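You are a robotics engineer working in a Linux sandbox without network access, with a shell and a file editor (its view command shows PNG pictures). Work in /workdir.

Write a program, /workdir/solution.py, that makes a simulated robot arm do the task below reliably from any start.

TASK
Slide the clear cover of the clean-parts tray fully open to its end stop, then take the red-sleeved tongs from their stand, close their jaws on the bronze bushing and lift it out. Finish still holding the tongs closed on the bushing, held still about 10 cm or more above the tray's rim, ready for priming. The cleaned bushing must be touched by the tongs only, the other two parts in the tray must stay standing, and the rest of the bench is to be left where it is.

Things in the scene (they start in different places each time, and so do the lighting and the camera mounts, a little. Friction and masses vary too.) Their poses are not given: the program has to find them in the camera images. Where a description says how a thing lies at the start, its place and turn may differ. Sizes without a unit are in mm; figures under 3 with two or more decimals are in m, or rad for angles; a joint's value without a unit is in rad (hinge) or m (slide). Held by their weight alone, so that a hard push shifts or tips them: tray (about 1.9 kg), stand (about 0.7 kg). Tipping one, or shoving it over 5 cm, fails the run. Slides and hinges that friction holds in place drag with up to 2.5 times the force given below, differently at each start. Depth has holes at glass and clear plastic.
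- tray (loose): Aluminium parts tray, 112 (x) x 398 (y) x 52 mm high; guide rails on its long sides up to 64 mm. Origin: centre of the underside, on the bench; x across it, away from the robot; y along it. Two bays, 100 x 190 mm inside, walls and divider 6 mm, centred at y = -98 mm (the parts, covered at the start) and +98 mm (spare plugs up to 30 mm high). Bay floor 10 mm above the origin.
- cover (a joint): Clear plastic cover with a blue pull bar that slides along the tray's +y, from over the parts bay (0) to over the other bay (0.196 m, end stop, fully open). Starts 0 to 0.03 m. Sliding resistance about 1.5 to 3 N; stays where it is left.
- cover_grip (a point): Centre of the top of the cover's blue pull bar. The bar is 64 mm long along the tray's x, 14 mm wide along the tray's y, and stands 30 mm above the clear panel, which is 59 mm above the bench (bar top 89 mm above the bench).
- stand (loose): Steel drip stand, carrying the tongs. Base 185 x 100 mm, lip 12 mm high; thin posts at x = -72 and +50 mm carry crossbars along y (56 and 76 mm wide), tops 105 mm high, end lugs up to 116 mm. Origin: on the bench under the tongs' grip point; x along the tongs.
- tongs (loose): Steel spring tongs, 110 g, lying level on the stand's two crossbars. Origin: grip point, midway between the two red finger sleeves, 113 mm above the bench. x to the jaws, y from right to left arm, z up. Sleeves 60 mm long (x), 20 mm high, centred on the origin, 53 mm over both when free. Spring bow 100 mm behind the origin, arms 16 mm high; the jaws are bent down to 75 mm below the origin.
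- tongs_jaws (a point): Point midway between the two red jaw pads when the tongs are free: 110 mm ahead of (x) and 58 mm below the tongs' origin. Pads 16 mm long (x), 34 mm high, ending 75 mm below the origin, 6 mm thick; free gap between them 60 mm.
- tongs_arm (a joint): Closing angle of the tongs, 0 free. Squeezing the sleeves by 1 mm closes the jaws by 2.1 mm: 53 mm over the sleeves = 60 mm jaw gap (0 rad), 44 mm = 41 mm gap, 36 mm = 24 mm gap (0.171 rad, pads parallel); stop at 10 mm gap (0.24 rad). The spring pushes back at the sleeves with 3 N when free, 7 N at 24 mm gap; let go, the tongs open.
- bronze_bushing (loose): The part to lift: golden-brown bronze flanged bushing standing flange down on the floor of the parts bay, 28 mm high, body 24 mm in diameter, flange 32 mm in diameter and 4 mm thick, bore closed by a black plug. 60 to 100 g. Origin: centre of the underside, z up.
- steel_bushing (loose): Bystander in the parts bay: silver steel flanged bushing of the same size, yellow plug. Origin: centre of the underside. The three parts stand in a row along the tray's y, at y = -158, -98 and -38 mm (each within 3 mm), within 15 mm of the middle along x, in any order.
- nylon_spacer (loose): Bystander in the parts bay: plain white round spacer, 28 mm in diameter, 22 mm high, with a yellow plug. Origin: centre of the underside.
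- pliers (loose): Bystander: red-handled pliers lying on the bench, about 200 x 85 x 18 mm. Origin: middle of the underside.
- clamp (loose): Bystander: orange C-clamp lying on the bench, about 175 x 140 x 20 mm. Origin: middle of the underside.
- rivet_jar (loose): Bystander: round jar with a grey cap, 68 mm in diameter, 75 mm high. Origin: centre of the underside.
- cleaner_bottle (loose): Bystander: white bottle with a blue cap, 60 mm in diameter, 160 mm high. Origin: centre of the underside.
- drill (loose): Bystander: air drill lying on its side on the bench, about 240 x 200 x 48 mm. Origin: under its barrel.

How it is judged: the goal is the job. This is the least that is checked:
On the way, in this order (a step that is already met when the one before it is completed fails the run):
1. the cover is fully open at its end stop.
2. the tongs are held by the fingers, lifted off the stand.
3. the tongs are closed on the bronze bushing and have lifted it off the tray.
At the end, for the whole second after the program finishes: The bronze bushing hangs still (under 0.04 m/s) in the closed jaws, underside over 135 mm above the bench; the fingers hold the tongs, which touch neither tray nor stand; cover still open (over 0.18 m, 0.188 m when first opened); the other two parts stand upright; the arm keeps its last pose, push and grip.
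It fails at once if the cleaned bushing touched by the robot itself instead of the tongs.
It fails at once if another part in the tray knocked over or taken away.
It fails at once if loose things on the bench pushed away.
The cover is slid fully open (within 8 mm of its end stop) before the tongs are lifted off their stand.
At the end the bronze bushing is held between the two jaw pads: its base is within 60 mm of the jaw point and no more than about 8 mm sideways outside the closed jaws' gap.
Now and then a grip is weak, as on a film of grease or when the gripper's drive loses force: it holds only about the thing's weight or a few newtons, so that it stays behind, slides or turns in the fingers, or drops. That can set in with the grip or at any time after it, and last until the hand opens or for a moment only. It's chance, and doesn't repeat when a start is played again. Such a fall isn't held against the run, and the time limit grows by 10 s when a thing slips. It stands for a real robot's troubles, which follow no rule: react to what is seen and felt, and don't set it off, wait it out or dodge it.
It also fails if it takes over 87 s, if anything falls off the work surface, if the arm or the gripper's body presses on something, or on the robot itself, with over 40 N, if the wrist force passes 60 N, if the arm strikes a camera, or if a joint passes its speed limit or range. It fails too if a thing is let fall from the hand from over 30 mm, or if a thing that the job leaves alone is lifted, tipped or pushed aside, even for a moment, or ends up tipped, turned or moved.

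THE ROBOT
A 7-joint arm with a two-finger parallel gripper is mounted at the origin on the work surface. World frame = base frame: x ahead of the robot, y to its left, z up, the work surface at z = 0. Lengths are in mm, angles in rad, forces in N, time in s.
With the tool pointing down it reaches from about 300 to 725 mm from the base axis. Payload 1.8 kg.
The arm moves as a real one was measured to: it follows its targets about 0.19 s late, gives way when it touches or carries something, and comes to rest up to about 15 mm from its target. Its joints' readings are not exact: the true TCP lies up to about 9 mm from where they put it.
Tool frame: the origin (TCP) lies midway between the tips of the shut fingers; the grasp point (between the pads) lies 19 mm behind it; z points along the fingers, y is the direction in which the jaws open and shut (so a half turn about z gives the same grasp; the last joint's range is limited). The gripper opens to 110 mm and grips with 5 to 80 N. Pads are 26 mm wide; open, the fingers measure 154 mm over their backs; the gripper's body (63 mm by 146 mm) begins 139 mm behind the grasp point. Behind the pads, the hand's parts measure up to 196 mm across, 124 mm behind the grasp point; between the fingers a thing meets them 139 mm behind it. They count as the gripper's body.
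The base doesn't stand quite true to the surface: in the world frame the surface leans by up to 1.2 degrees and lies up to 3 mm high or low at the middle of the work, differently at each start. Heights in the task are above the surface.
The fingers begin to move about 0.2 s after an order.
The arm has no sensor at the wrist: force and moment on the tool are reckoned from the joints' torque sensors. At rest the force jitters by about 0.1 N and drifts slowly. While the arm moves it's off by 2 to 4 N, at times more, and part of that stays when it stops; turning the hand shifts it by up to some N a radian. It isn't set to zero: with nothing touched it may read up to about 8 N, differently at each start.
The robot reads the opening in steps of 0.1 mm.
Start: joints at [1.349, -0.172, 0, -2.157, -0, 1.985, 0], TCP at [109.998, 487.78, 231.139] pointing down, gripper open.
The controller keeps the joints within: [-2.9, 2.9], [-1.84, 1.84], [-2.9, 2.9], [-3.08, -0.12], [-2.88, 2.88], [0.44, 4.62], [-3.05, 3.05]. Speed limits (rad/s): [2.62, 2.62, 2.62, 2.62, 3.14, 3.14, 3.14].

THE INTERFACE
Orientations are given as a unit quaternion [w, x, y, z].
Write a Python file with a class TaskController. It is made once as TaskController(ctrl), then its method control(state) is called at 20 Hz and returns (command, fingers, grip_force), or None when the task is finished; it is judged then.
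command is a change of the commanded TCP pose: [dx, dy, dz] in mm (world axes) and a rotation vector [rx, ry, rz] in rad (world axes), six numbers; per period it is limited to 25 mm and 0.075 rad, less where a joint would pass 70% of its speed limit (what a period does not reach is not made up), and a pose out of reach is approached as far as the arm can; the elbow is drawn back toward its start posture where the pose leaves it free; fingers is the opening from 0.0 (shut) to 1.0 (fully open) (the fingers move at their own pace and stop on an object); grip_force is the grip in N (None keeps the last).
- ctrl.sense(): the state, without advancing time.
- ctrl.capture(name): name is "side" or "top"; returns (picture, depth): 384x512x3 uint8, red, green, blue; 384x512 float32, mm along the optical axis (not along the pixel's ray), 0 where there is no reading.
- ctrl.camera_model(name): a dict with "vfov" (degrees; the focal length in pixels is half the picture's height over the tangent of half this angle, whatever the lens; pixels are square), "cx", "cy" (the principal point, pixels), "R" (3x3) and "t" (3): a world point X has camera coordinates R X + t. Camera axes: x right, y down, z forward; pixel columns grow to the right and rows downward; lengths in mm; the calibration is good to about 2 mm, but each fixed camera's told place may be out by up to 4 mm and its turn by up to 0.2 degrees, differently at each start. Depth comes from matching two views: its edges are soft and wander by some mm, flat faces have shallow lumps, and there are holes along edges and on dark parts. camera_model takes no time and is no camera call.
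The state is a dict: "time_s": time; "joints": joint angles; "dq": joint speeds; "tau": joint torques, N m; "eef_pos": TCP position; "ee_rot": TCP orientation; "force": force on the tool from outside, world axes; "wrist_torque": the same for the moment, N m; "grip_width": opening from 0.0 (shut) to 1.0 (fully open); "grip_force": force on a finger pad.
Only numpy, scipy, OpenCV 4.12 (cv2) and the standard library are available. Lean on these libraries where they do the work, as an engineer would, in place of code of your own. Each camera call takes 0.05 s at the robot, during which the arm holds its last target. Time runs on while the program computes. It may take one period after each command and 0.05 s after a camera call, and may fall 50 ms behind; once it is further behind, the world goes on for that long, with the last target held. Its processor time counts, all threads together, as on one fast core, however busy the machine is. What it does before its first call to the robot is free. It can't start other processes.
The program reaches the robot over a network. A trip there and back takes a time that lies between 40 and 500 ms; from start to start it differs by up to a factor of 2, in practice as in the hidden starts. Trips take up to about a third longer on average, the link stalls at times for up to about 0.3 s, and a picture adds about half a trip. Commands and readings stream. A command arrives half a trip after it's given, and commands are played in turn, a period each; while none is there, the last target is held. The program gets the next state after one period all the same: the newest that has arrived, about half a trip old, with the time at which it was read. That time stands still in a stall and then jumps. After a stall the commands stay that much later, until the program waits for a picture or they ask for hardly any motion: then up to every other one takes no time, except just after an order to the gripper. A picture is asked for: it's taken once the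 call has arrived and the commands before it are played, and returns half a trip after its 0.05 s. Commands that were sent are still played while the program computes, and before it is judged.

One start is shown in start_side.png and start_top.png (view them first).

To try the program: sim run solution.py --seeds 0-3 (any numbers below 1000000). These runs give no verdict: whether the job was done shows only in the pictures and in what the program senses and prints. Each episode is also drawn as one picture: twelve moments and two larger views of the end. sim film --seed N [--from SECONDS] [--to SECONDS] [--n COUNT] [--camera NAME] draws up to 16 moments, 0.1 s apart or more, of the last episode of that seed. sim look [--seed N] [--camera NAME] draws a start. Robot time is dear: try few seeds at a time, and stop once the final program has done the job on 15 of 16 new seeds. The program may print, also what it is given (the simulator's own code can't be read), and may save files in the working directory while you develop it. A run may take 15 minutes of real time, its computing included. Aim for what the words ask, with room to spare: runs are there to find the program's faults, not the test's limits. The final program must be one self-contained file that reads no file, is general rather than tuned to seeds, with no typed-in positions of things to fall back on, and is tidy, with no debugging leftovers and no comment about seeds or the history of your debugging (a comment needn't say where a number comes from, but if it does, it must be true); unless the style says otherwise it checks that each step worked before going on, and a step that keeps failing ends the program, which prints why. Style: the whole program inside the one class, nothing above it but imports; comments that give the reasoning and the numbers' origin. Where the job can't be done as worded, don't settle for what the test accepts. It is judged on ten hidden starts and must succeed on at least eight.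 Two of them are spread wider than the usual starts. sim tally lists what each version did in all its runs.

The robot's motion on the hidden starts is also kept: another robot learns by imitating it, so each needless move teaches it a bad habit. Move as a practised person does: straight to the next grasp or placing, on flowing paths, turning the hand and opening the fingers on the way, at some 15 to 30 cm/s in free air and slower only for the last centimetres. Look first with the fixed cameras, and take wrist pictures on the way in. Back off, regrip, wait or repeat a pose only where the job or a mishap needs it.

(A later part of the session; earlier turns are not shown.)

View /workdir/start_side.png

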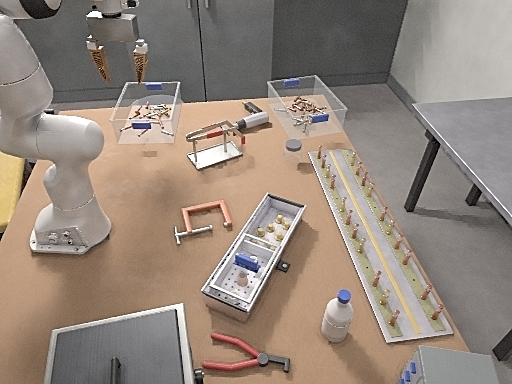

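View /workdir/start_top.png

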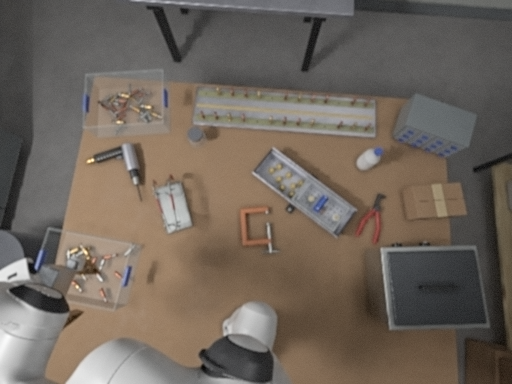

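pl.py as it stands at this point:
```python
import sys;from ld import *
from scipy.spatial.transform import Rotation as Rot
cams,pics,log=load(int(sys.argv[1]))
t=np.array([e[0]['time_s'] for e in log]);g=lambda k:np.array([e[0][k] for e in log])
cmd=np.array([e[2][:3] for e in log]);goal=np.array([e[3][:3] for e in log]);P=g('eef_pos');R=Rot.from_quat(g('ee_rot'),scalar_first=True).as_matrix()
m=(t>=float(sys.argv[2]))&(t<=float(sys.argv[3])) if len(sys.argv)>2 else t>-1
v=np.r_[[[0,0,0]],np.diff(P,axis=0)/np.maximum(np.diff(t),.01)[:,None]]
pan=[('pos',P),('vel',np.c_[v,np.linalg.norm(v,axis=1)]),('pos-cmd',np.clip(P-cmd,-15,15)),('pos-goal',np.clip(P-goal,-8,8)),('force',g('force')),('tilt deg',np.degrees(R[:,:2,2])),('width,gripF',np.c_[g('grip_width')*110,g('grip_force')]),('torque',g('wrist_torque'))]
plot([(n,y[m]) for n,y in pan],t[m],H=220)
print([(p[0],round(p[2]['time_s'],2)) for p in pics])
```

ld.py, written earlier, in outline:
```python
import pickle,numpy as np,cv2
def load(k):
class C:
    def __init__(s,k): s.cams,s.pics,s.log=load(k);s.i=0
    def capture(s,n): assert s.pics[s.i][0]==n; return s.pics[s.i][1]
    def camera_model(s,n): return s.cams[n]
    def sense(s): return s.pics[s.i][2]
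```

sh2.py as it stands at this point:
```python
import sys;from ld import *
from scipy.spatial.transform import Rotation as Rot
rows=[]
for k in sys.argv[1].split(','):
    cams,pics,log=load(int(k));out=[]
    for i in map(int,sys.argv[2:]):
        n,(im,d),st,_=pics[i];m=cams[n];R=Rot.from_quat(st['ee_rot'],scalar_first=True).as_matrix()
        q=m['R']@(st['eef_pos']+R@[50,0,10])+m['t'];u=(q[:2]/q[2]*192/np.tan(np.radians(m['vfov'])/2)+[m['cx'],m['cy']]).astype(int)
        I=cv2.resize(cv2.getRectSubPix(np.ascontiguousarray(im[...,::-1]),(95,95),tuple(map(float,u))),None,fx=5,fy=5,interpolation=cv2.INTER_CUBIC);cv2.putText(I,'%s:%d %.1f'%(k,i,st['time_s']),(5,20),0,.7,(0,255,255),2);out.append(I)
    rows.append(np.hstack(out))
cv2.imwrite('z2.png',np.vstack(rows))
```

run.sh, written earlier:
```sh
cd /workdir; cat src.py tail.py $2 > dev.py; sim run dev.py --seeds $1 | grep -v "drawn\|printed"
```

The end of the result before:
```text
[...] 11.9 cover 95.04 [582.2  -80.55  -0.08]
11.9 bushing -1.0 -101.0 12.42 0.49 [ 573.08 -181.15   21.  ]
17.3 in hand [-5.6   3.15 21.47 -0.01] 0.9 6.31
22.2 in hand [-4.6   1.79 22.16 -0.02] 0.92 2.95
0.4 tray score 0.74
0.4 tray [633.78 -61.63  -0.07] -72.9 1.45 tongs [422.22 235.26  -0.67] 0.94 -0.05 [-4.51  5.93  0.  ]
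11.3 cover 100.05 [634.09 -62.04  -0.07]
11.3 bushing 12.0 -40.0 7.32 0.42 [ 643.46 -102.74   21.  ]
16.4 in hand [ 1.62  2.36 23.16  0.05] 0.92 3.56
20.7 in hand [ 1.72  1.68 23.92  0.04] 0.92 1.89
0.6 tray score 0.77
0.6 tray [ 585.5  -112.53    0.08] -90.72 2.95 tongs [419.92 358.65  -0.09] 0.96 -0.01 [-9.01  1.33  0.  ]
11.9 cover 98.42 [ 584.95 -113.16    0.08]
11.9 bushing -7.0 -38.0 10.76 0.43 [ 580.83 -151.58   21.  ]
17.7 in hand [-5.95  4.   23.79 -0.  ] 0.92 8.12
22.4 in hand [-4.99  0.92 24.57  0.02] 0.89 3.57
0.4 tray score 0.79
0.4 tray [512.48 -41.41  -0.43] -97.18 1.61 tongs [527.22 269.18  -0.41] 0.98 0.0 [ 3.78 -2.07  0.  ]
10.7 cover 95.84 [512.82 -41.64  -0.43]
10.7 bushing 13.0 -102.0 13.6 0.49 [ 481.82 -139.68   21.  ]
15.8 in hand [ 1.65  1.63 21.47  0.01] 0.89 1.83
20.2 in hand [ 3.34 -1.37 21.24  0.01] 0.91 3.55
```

```bash
cd /workdir; mkinj(){ cat > $1 <<E
    plan_=$2
    def inject(s,st,r):
        if not hasattr(s,'act'): s.act=None; s.todo=list(s.plan_); s.z0=None
        if s.act is None and s.todo and hasattr(s,'held'):
            k=s.todo[0]; p=s.hand()[0]
            if s.loaded() and s.z0 is None: s.z0=p[2]
            if not s.loaded(): s.z0=None
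            go={'stay':s.holding() and s.width==47.5 and s.ref[2]>100,'transit':s.holding() and p[1]<s.stand[1]-170,'early':s.holding() and p[2]>135 and s.width==47.5,
                'lift':s.z0 is not None and s.ref[2]>s.z0+45,'drive':s.z0 is not None and p[2]>s.z0+40}[k]
            if go: s.act=s.todo.pop(0); print('INJECT',s.act,st['time_s'])
        if s.act and s.width>70: s.act=None
        if s.act: return r[0],(52 if s.act=='drive' else 58)/110,r[2]
        return r
E
}; mkinj i1.py "['stay','drive']"; mkinj i2.py "['transit']"; mkinj i3.py "['lift']"; mkinj i4.py "['early']"
bash run.sh 12 i1.py | grep -v offset;bash run.sh 13 i2.py| grep -v offset; bash run.sh 14 i3.py| grep -v offset; ls pics | tail -20 | grep film
```

```text
seed 12: ran (66.4 s, 0.2 s of it while the program computed)
  peaks (forces smoothed over 0.04 s; joint_speed as a share of its limit): {'wrist_N': 5.54, 'joint_speed': 0.31}
    log 10
    0.6 tray score 0.81
    0.6 tray [ 508.15 -194.88   -0.56] -72.92 2.94 tongs [556.22 258.98  -0.14] 0.98 0.01 [-2.21 -1.52  0.  ]
    5.4 miss [ 0.71  2.67 -1.48]
    6.4 bar 12.63 [-0.05  6.36 -0.56]
    8.8 stop -0.42 15.18
    11.9 cover 96.99 [ 508.2  -195.01   -0.56]
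    11.9 bushing -5.0 -101.0 13.28 0.54 [ 450.58 -278.11   21.  ]
    13.1 miss [-3.   -1.43 -1.82]
    13.9 held [-4.4  -0.15 18.63] 48.24 4.05
    INJECT stay 14.0333
    14.6 s: Mishap: the tongs slipped out.
    15.6 stand? [559.3  258.51  -0.14] 0.97
    17.0 bushing -5.0 -100.0 13.24 0.55 [ 450.85 -277.54   21.  ]
    18.2 miss [-0.04  0.5  -2.2 ]
    19.0 held [-0.51  0.52 17.71] 48.76 3.89
    22.7 in hand [ 5.57  1.15 19.98  0.03] 0.92 3.91
    23.9 miss [ 0.44 -0.78  0.99]
    24.9 closed 33.34 44.98
    INJECT drive 25.7333
    27.2 s: Mishap: the grip is weak.
    31.9 miss [-2.72 -2.09 -5.86]
    32.7 miss [-3.12  0.81  0.06]
    34.6 stand? [559.25 257.83  -0.15] 0.97
    35.7 bushing -16.0 -36.0 6.58 0.2 [ 475.21 -217.35   21.  ]
    35.7 blob -31.0 -25.0 46.83
    36.8 miss [-2.64 -2.01 -1.71]
    37.6 held [-2.91 -2.13 18.21] 48.76 3.91
    41.0 in hand [ 2.02  1.89 19.6   0.01] 0.93 4.94
    42.4 miss [-1.   -0.62 -1.23]
    43.4 closed 25.78 44.93
    45.4 bushing -42.0 -23.0 6.81 0.22 [ 460.01 -192.57   21.  ]
    45.4 blob -31.0 -25.0 46.1
    45.4 s: Mishap: the jaws are empty.
    47.0 in hand [ 2.14  4.   14.67 -0.19] 0.94 22.32
    47.0 s: Mishap: the grip is weak.
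    51.9 miss [-1.96  1.47 -3.48]
    53.6 stand? [562.88 250.84   0.01] 0.97
    55.2 bushing -16.0 -35.0 6.69 0.21 [ 475.61 -216.92   21.  ]
    55.2 blob -31.0 -25.0 46.82
    56.3 miss [ 4.38  1.93 -3.04]
    57.1 held [ 3.82  2.35 17.02] 48.76 3.96
    60.5 in hand [ 7.17  2.13 18.31  0.01] 0.93 3.63
    61.9 miss [-0.63  0.77 -0.06]
    62.9 closed 26.3 44.9
    65.0 bushing -42.0 -21.0 6.81 0.21 [ 460.93 -191.29   21.  ]
    65.0 blob -33.0 -24.0 46.85
    65.0 s: Mishap: the jaws are empty.
    65.0 s: Stopped: the bushing could not be lifted in five tries.
1 run
seed 13: ran (20.9 s, 0.86 s of it while the program computed)
  peaks (forces smoothed over 0.04 s; joint_speed as a share of its limit): {'wrist_N': 5.37, 'joint_speed': 0.31}
    log 11
    0.6 tray score 0.83
    0.6 tray [ 620.51 -103.66    0.15] -86.44 2.53 tongs [407.17 322.92   0.3 ] 0.95 0.03 [-8.99 -6.51  0.  ]
    5.2 miss [ 0.73 -1.47 -1.23]
    6.0 bar 12.84 [ 0.56  4.26 -4.88]
    8.2 stop 0.61 17.27
    11.4 cover 98.64 [ 620.26 -103.46    0.15]
    11.4 bushing -10.0 -161.0 9.74 0.5 [ 633.95 -264.19   21.  ]
    12.5 miss [ 0.82 -2.46 -0.4 ]
    13.3 held [ 0.25 -2.14 19.72] 48.24 4.1
    INJECT transit 14.9083
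    15.5 s: Mishap: the tongs slipped out.
    18.8 fallen 1.42 [426.17  -5.38  20.  ] [ 60.   0. 180.] 0.83 [425.6    1.48  15.25] [  61.7    -2.45 -161.61]
    18.8 fallen 1.32 [423.77   3.19  20.  ] [ 50.   0. 180.] 0.83 [424.91  -1.21  19.35] [  62.4     0.24 -160.94]
    18.8 fallen 1.32 [409.26  12.78  37.18] [ 70. -15. -90.] 0.61 [410.72  22.05  15.17] [ 61.29 -25.96 -83.88]
    18.8 fallen 1.25 [404.31   6.5   37.18] [ 80. -15. -90.] 0.66 [408.4   10.65  15.98] [  84.76  -11.91 -100.28]
    18.8 s: Stopped: the fallen tongs lie on their side or back, where the sleeves cannot be gripped.
1 run
seed 14: ran (63.6 s, 2.51 s of it while the program computed)
  peaks (forces smoothed over 0.04 s; joint_speed as a share of its limit): {'wrist_N': 6.05, 'joint_speed': 0.7}
    log 12
    0.5 tray score 0.8
    0.5 tray [588.   -94.19   0.13] -79.88 3.96 tongs [473.95 286.33   0.29] 0.95 0.04 [ 2.16 -0.4   0.  ]
    5.0 miss [ 2.06  0.68 -1.46]
    5.8 bar 12.73 [ 0.78  2.76 -2.67]
    8.4 stop -0.06 18.77
    11.2 cover 99.02 [588.05 -94.97   0.13]
    11.2 bushing 2.0 -37.0 11.91 0.48 [ 594.72 -131.42   21.  ]
    12.3 miss [ 0.09 -0.36 -1.02]
    13.1 held [-0.41  0.28 19.14] 48.14 4.0
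    16.4 in hand [ 2.81  1.82 21.11  0.02] 0.91 2.58
    17.6 miss [ 0.24 -0.7   0.36]
    18.6 closed 33.34 44.98
    INJECT lift 18.9333
    19.7 s: Mishap: the grip is weak.
    22.8 fallen 1.72 [ 468.59 -114.78   44.  ] [-10. -30.  -0.] 0.84 [ 468.16 -114.03   44.08] [ -7.77 -25.59  -4.99]
    22.8 fallen 1.59 [ 476.42 -114.42   44.  ] [  0. -15.   0.] 0.81 [ 470.21 -113.03   44.94] [ -7.08 -18.81   5.79]
    22.8 fallen 1.5 [ 476.42 -102.42   32.  ] [ 10.   0. -90.] 0.73 [475.22 -93.42  28.28] [  3.21  -7.62 -98.6 ]
    22.8 fallen 1.48 [ 472.63 -115.86   44.  ] [-20. -30.  -0.] 0.74 [ 470.83 -114.97   42.83] [-17.44 -32.16  -3.48]
    26.0 bushing 6.0 -53.0 12.49 0.49 [ 600.33 -146.73   21.  ]
    26.0 blob -5.0 -59.0 63.73
    27.2 miss [  1.29   1.98 -11.96]
    28.1 miss [-0.38 -0.6  -1.23]
    28.9 held [-1.53 -0.52 18.82] 48.24 4.08
    31.6 in hand [-13.61  -0.77  20.07  -0.31] 0.9 39.16
    31.6 s: Mishap: the grip is weak.
    35.9 miss [ 1.12  2.03 -2.18]
    36.9 stand? [476.42 288.58   0.22] 0.86
    39.9 fallen 1.85 [478.38 290.15 110.  ] [10.  0.  0.] 0.87 [478.57 288.17 110.36] [16.21  0.58 -5.16]
    39.9 fallen 1.83 [480.34 283.07 110.  ] [20.  0.  0.] 0.87 [479.15 288.1  112.08] [16.01  1.3  -2.73]
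    39.9 fallen 1.68 [481.47 288.96  92.41] [ 30.  15. -30.] 0.75 [473.21 283.55  97.7 ] [ 29.31   9.5  -35.9 ]
    39.9 fallen 1.63 [473.66 287.3   98.41] [ -0. -15. -30.] 0.76 [480.28 286.21 103.37] [  2.23  -5.1  -27.09]
    43.1 bushing 6.0 -54.0 11.18 0.5 [ 600.24 -146.86   21.  ]
    43.1 blob 4.0 -63.0 39.76
    44.2 miss [-11.83  -0.12   5.71]
    45.1 miss [-7.05 -0.99 -1.53]
    45.8 miss [2.06 0.32 1.13]
    46.6 held [ 2.45  1.07 20.46] 48.04 0.01
    46.6 s: Mishap: the tongs slipped out.
    47.5 stand? [474.08 284.79   0.3 ] 0.04
    50.5 fallen 1.77 [479.23 249.96  74.  ] [ 40. -30.   0.] 0.88 [475.94 253.57  67.87] [ 35.69 -38.19   4.09]
    50.5 fallen 1.74 [473.58 254.2   70.49] [ 20. -45.  30.] 0.87 [475.61 253.18  67.59] [ 35.04 -39.68   4.36]
    50.5 fallen 1.69 [476.66 252.35  68.  ] [ 30. -45.   0.] 0.86 [475.58 252.7   66.8 ] [ 35.63 -41.25   1.63]
    50.5 fallen 1.58 [478.19 251.43  71.51] [ 50. -45. -30.] 0.85 [476.63 253.03  67.84] [ 39.27 -38.97  -4.25]
    54.0 bushing 6.0 -53.0 11.07 0.5 [ 600.   -146.81   21.  ]
    54.0 blob 4.0 -62.0 39.57
    55.3 miss [8.43 1.8  6.44]
    56.2 miss [-1.89 -2.05  1.41]
    57.0 held [-6.64  0.64 20.85] 48.14 0.0
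    57.0 s: Mishap: the tongs slipped out.
    58.6 stand? [466.72 277.13   0.2 ] 0.27
    61.7 fallen 1.65 [548.86 235.19  86.  ] [ 80.  30. 180.] 0.63 [547.2  232.8   71.58] [  83.99   15.49 -173.62]
    61.7 fallen 1.55 [547.77 237.15  80.  ] [-110.  -45.  180.] 0.43 [544.6  229.79  77.73] [-111.99  -46.91  178.95]
    61.7 fallen 1.52 [543.59 231.53  92.  ] [-100.  -45.  180.] 0.44 [543.16 229.5   90.03] [ -98.82  -45.66 -179.11]
    61.7 fallen 1.5 [546.44 233.36  86.  ] [-120.  -45.  180.] 0.42 [544.12 230.68  84.18] [-112.51  -43.27 -179.86]
    61.7 s: Stopped: the fallen tongs lie on their side or back, where the sleeves cannot be gripped.
1 run
film_15_12.png
film_16_13.png
film_17_14.png
film_3_0.png
film_6_1.png
film_6_2.png
film_6_3.png
```

View /workdir/pics/film_15_12.png

View /workdir/pics/film_16_13.png

```bash
cd /workdir; sim film --seed 14 --from 19 --to 49 --n 16 --camera side; python3 pl.py 12 17 63
```

View /workdir/z.png

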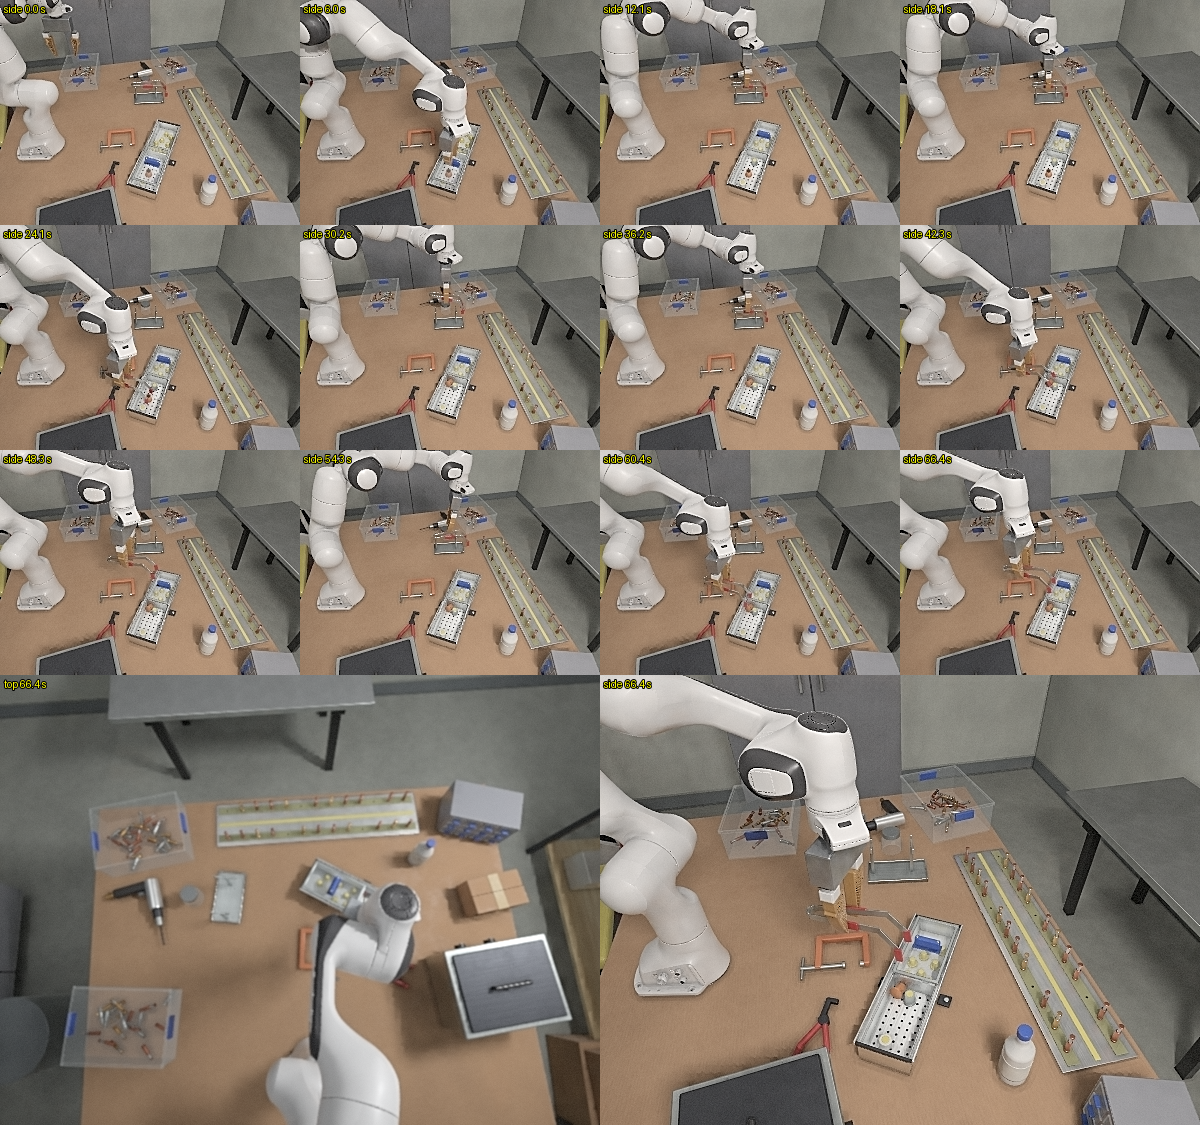

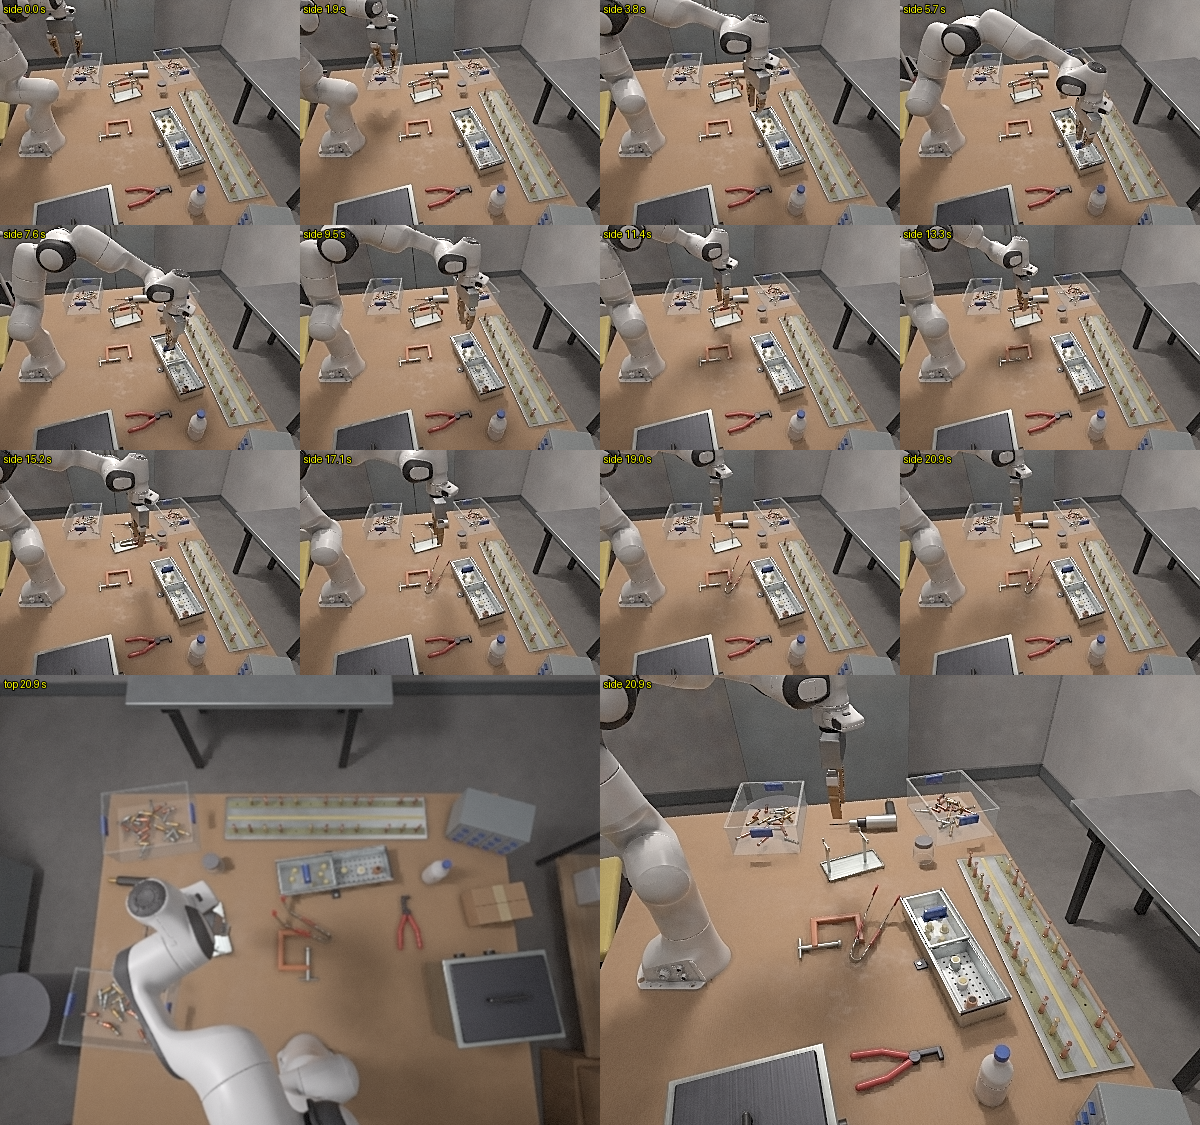

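```text
picture: /workdir/pics/part_0_14.png
[('side', 0.21), ('top', 0.5), ('side', 5.76), ('side', 11.22), ('side', 16.43), ('side', 22.5), ('top', 22.8), ('side', 26.04), ('side', 31.55), ('side', 34.97), ('side', 36.88), ('side', 39.59), ('top', 39.87), ('side', 43.15), ('side', 47.48), ('side', 50.17), ('top', 50.48), ('side', 53.98), ('side', 58.56), ('side', 61.36), ('top', 61.66)]
```

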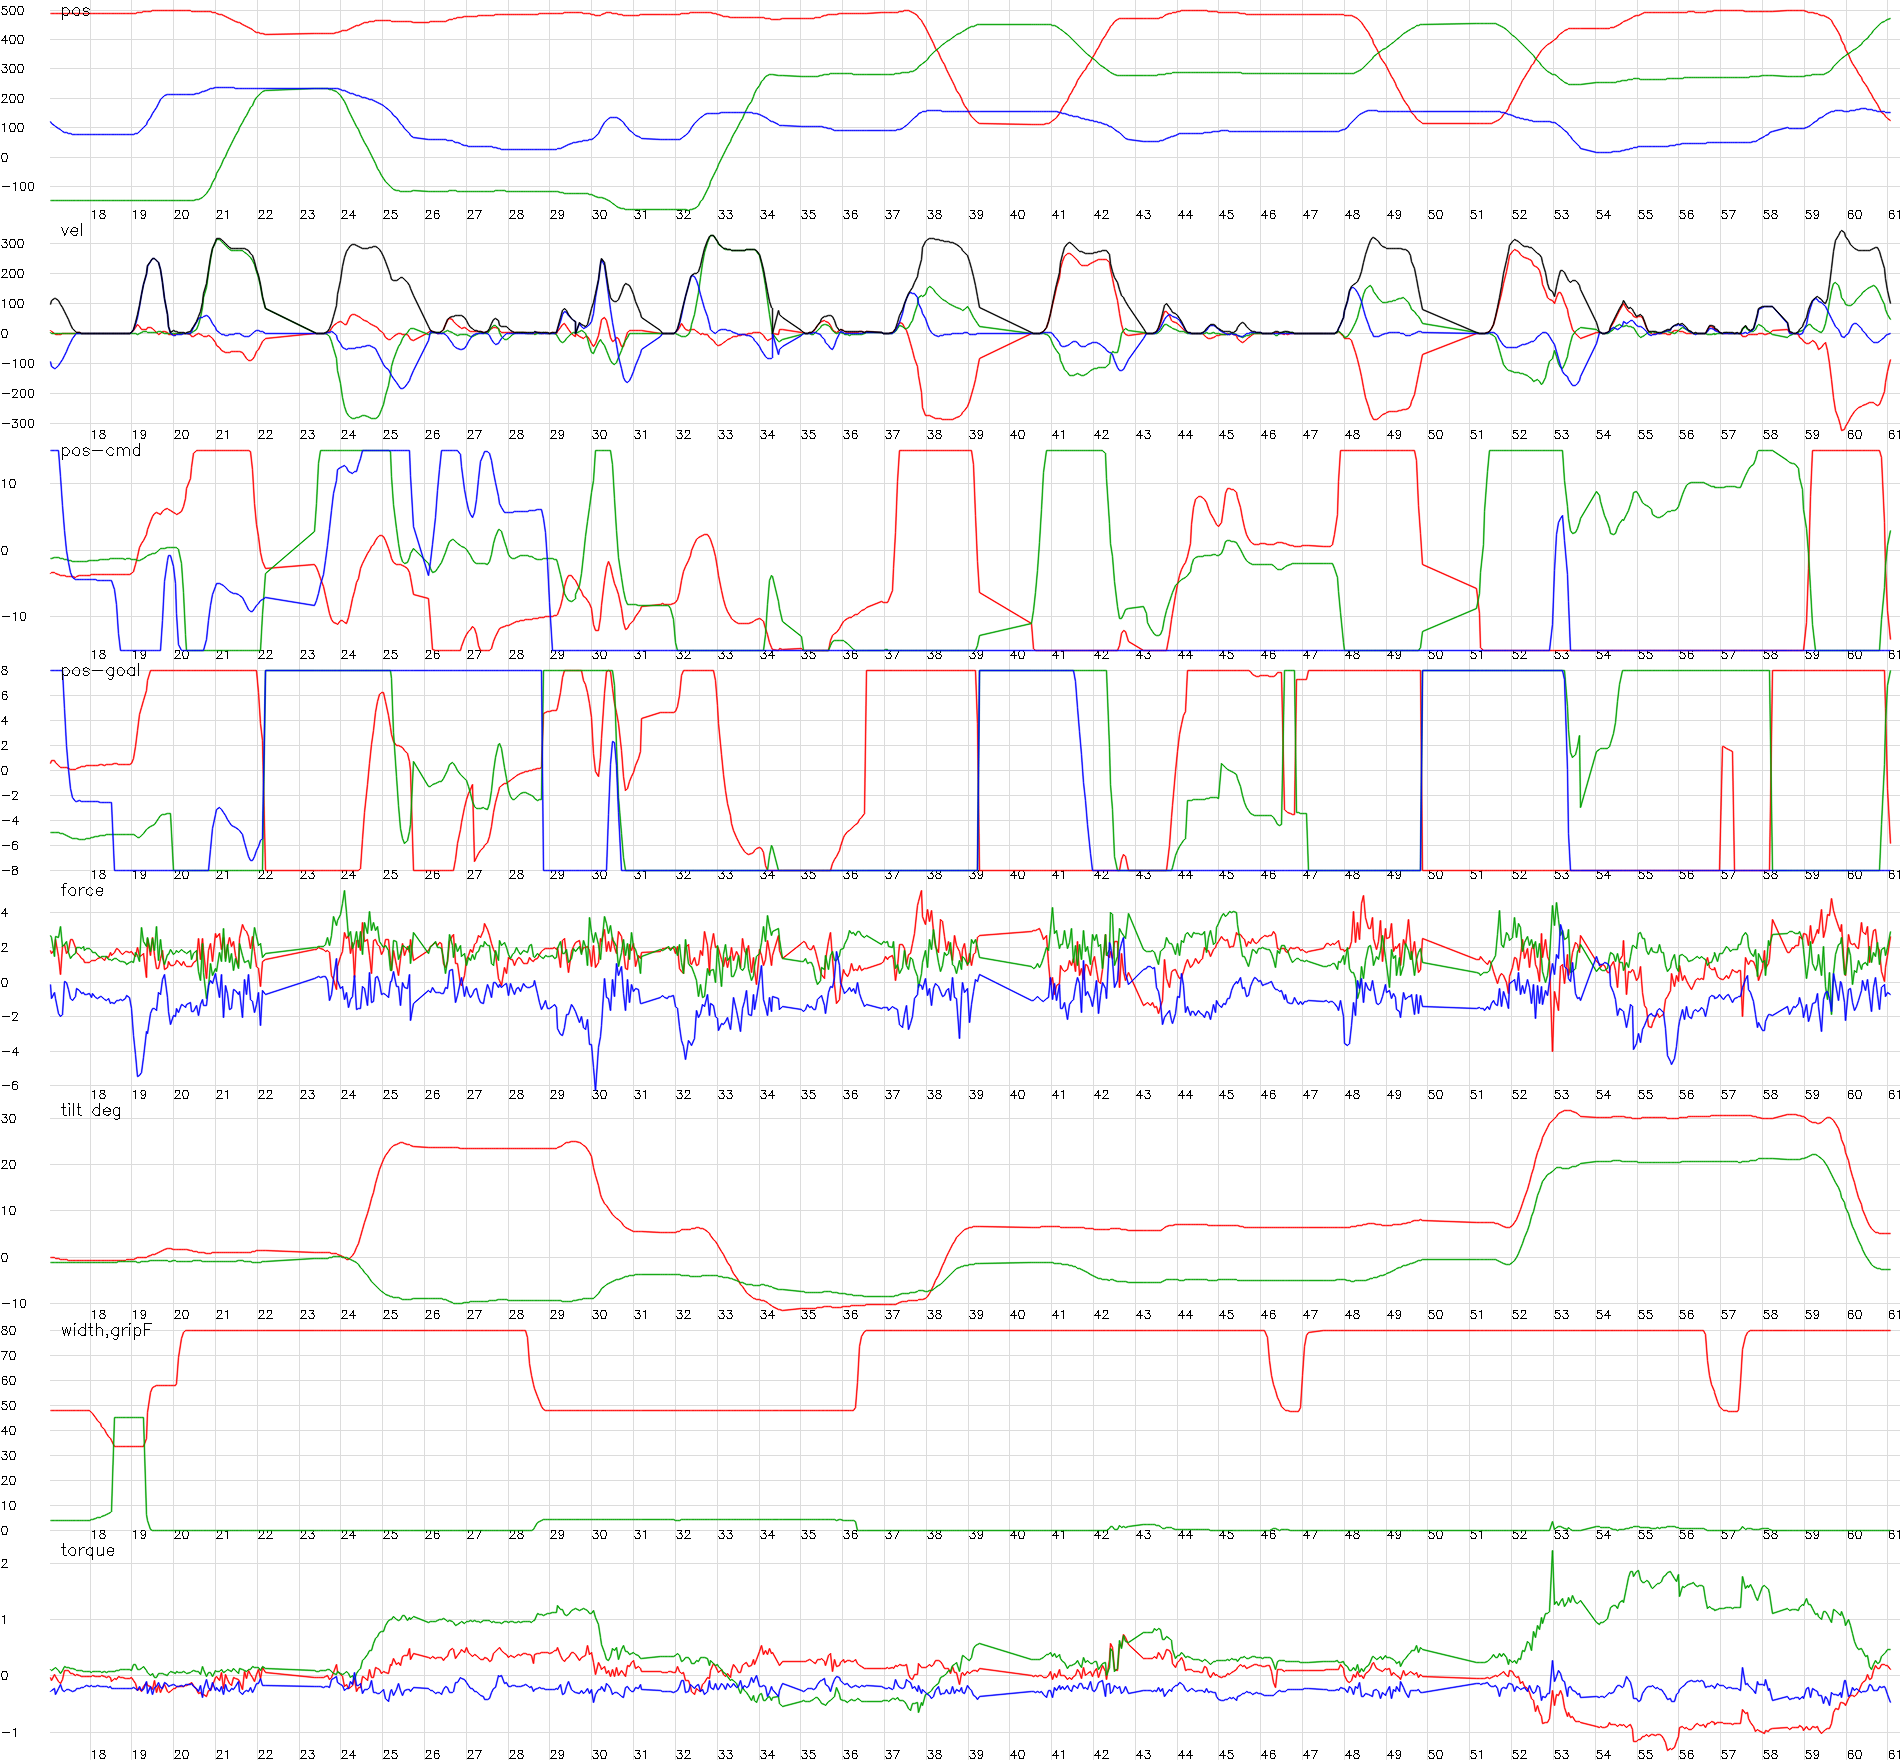

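View /workdir/pics/part_0_14.png

```bash
cd /workdir; python3 - <<'E'
from ld import *
for k in (1,2,3,5,6,7,8,10,11,12):
    _,_,log=load(k);q=np.array([e[0]['joints'] for e in log]);print(k,q.min(0),q.max(0),abs(np.array([e[0]['dq'] for e in log])).max(0))
E
python3 sh2.py 12 4 7 8 9; python3 pl.py 6
```

View /workdir/z2.png

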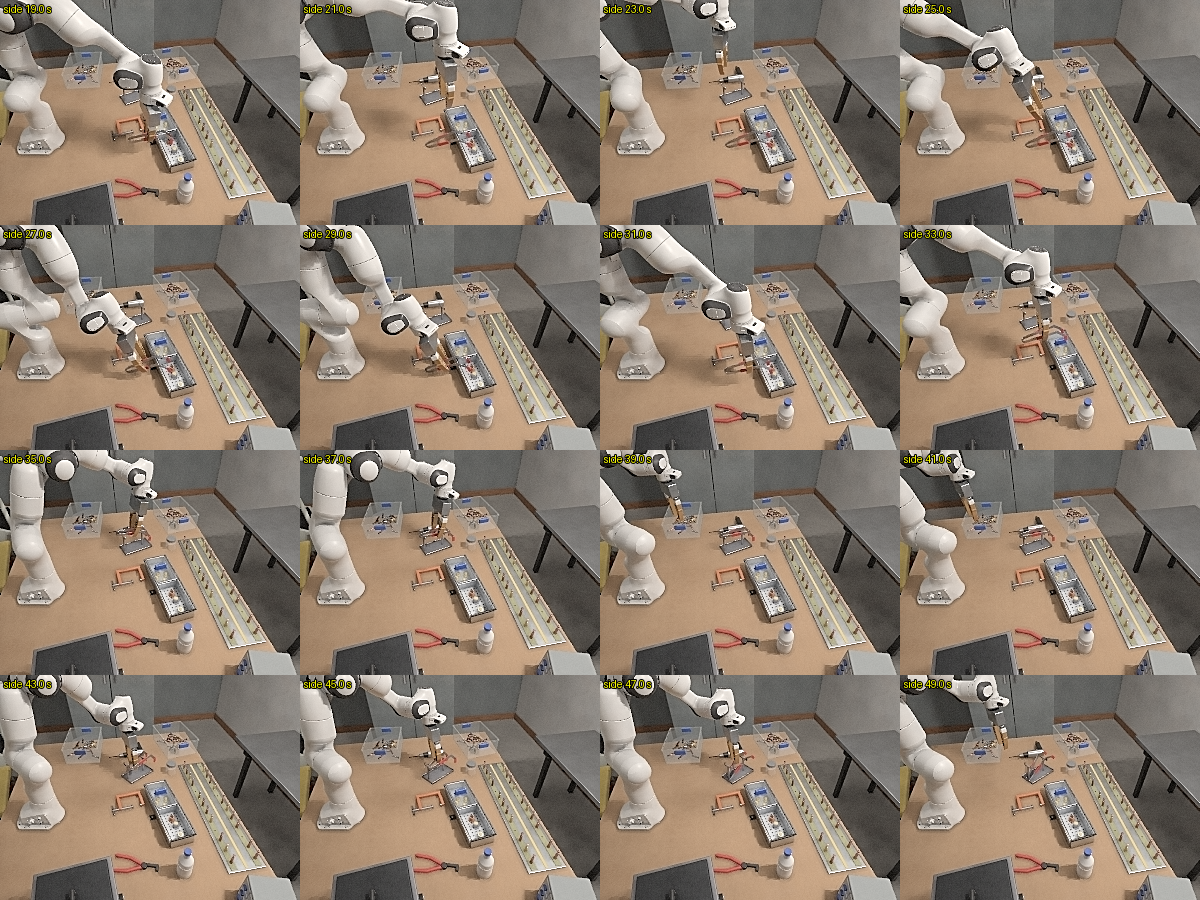

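```text
1 [-0.51 -0.6  -0.53 -2.56 -0.19  1.92 -0.62] [ 1.35  0.51  0.18 -1.68  0.2   2.28  0.65] [0.56 0.76 0.31 0.78 0.42 0.47 0.93]
2 [-0.26 -0.59 -0.46 -2.56 -0.16  1.96 -0.16] [ 1.35  0.36  0.18 -1.72  0.08  2.38  0.95] [0.63 0.68 0.27 0.59 0.33 0.52 0.54]
3 [-0.67 -0.67 -0.52 -2.61 -0.21  1.96 -0.55] [ 1.35  0.47  0.21 -1.72  0.18  2.35  0.96] [0.63 0.78 0.26 0.76 0.43 0.46 0.7 ]
5 [-0.25 -0.54 -0.47 -2.52 -0.16  1.97 -0.26] [ 1.35  0.32  0.15 -1.93  0.1   2.35  0.89] [0.58 0.67 0.28 0.6  0.34 0.5  0.97]
6 [-0.12 -0.46 -0.46 -2.45 -0.12  1.92 -0.24] [ 1.35  0.48  0.14 -1.7   0.16  2.31  1.12] [0.52 0.69 0.37 0.69 0.32 0.53 1.26]
7 [-0.22 -0.54 -0.5  -2.52 -0.17  1.95 -0.47] [ 1.35  0.42  0.25 -1.82  0.14  2.33  0.77] [0.56 0.71 0.28 0.67 0.37 0.49 0.69]
8 [-0.16 -0.64 -0.43 -2.68 -0.16  1.96 -0.12] [ 1.35  0.27  0.14 -1.92  0.    2.41  0.89] [0.67 0.58 0.3  0.61 0.2  0.59 0.51]
10 [-0.46 -0.77 -0.47 -2.68 -0.22  1.75 -0.13] [ 1.35  0.47  0.38 -1.54  0.06  2.43  0.63] [0.68 0.7  0.4  0.82 0.32 0.97 0.48]
11 [-0.1  -0.5  -0.52 -2.48 -0.16  1.95 -0.53] [ 1.35  0.52  0.24 -1.67  0.18  2.28  0.71] [0.49 0.73 0.45 0.75 0.38 0.5  0.99]
12 [-1.85 -0.53 -0.51 -3.04 -1.23  1.84 -0.49] [ 1.41  0.39  1.59 -1.73  0.14  3.89  0.98] [1.8  1.12 1.82 0.88 2.13 1.82 1.97]
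[('side', 0.17), ('top', 0.39), ('side', 5.77), ('side', 11.32), ('side', 16.38), ('side', 17.72), ('side', 20.7)]
```

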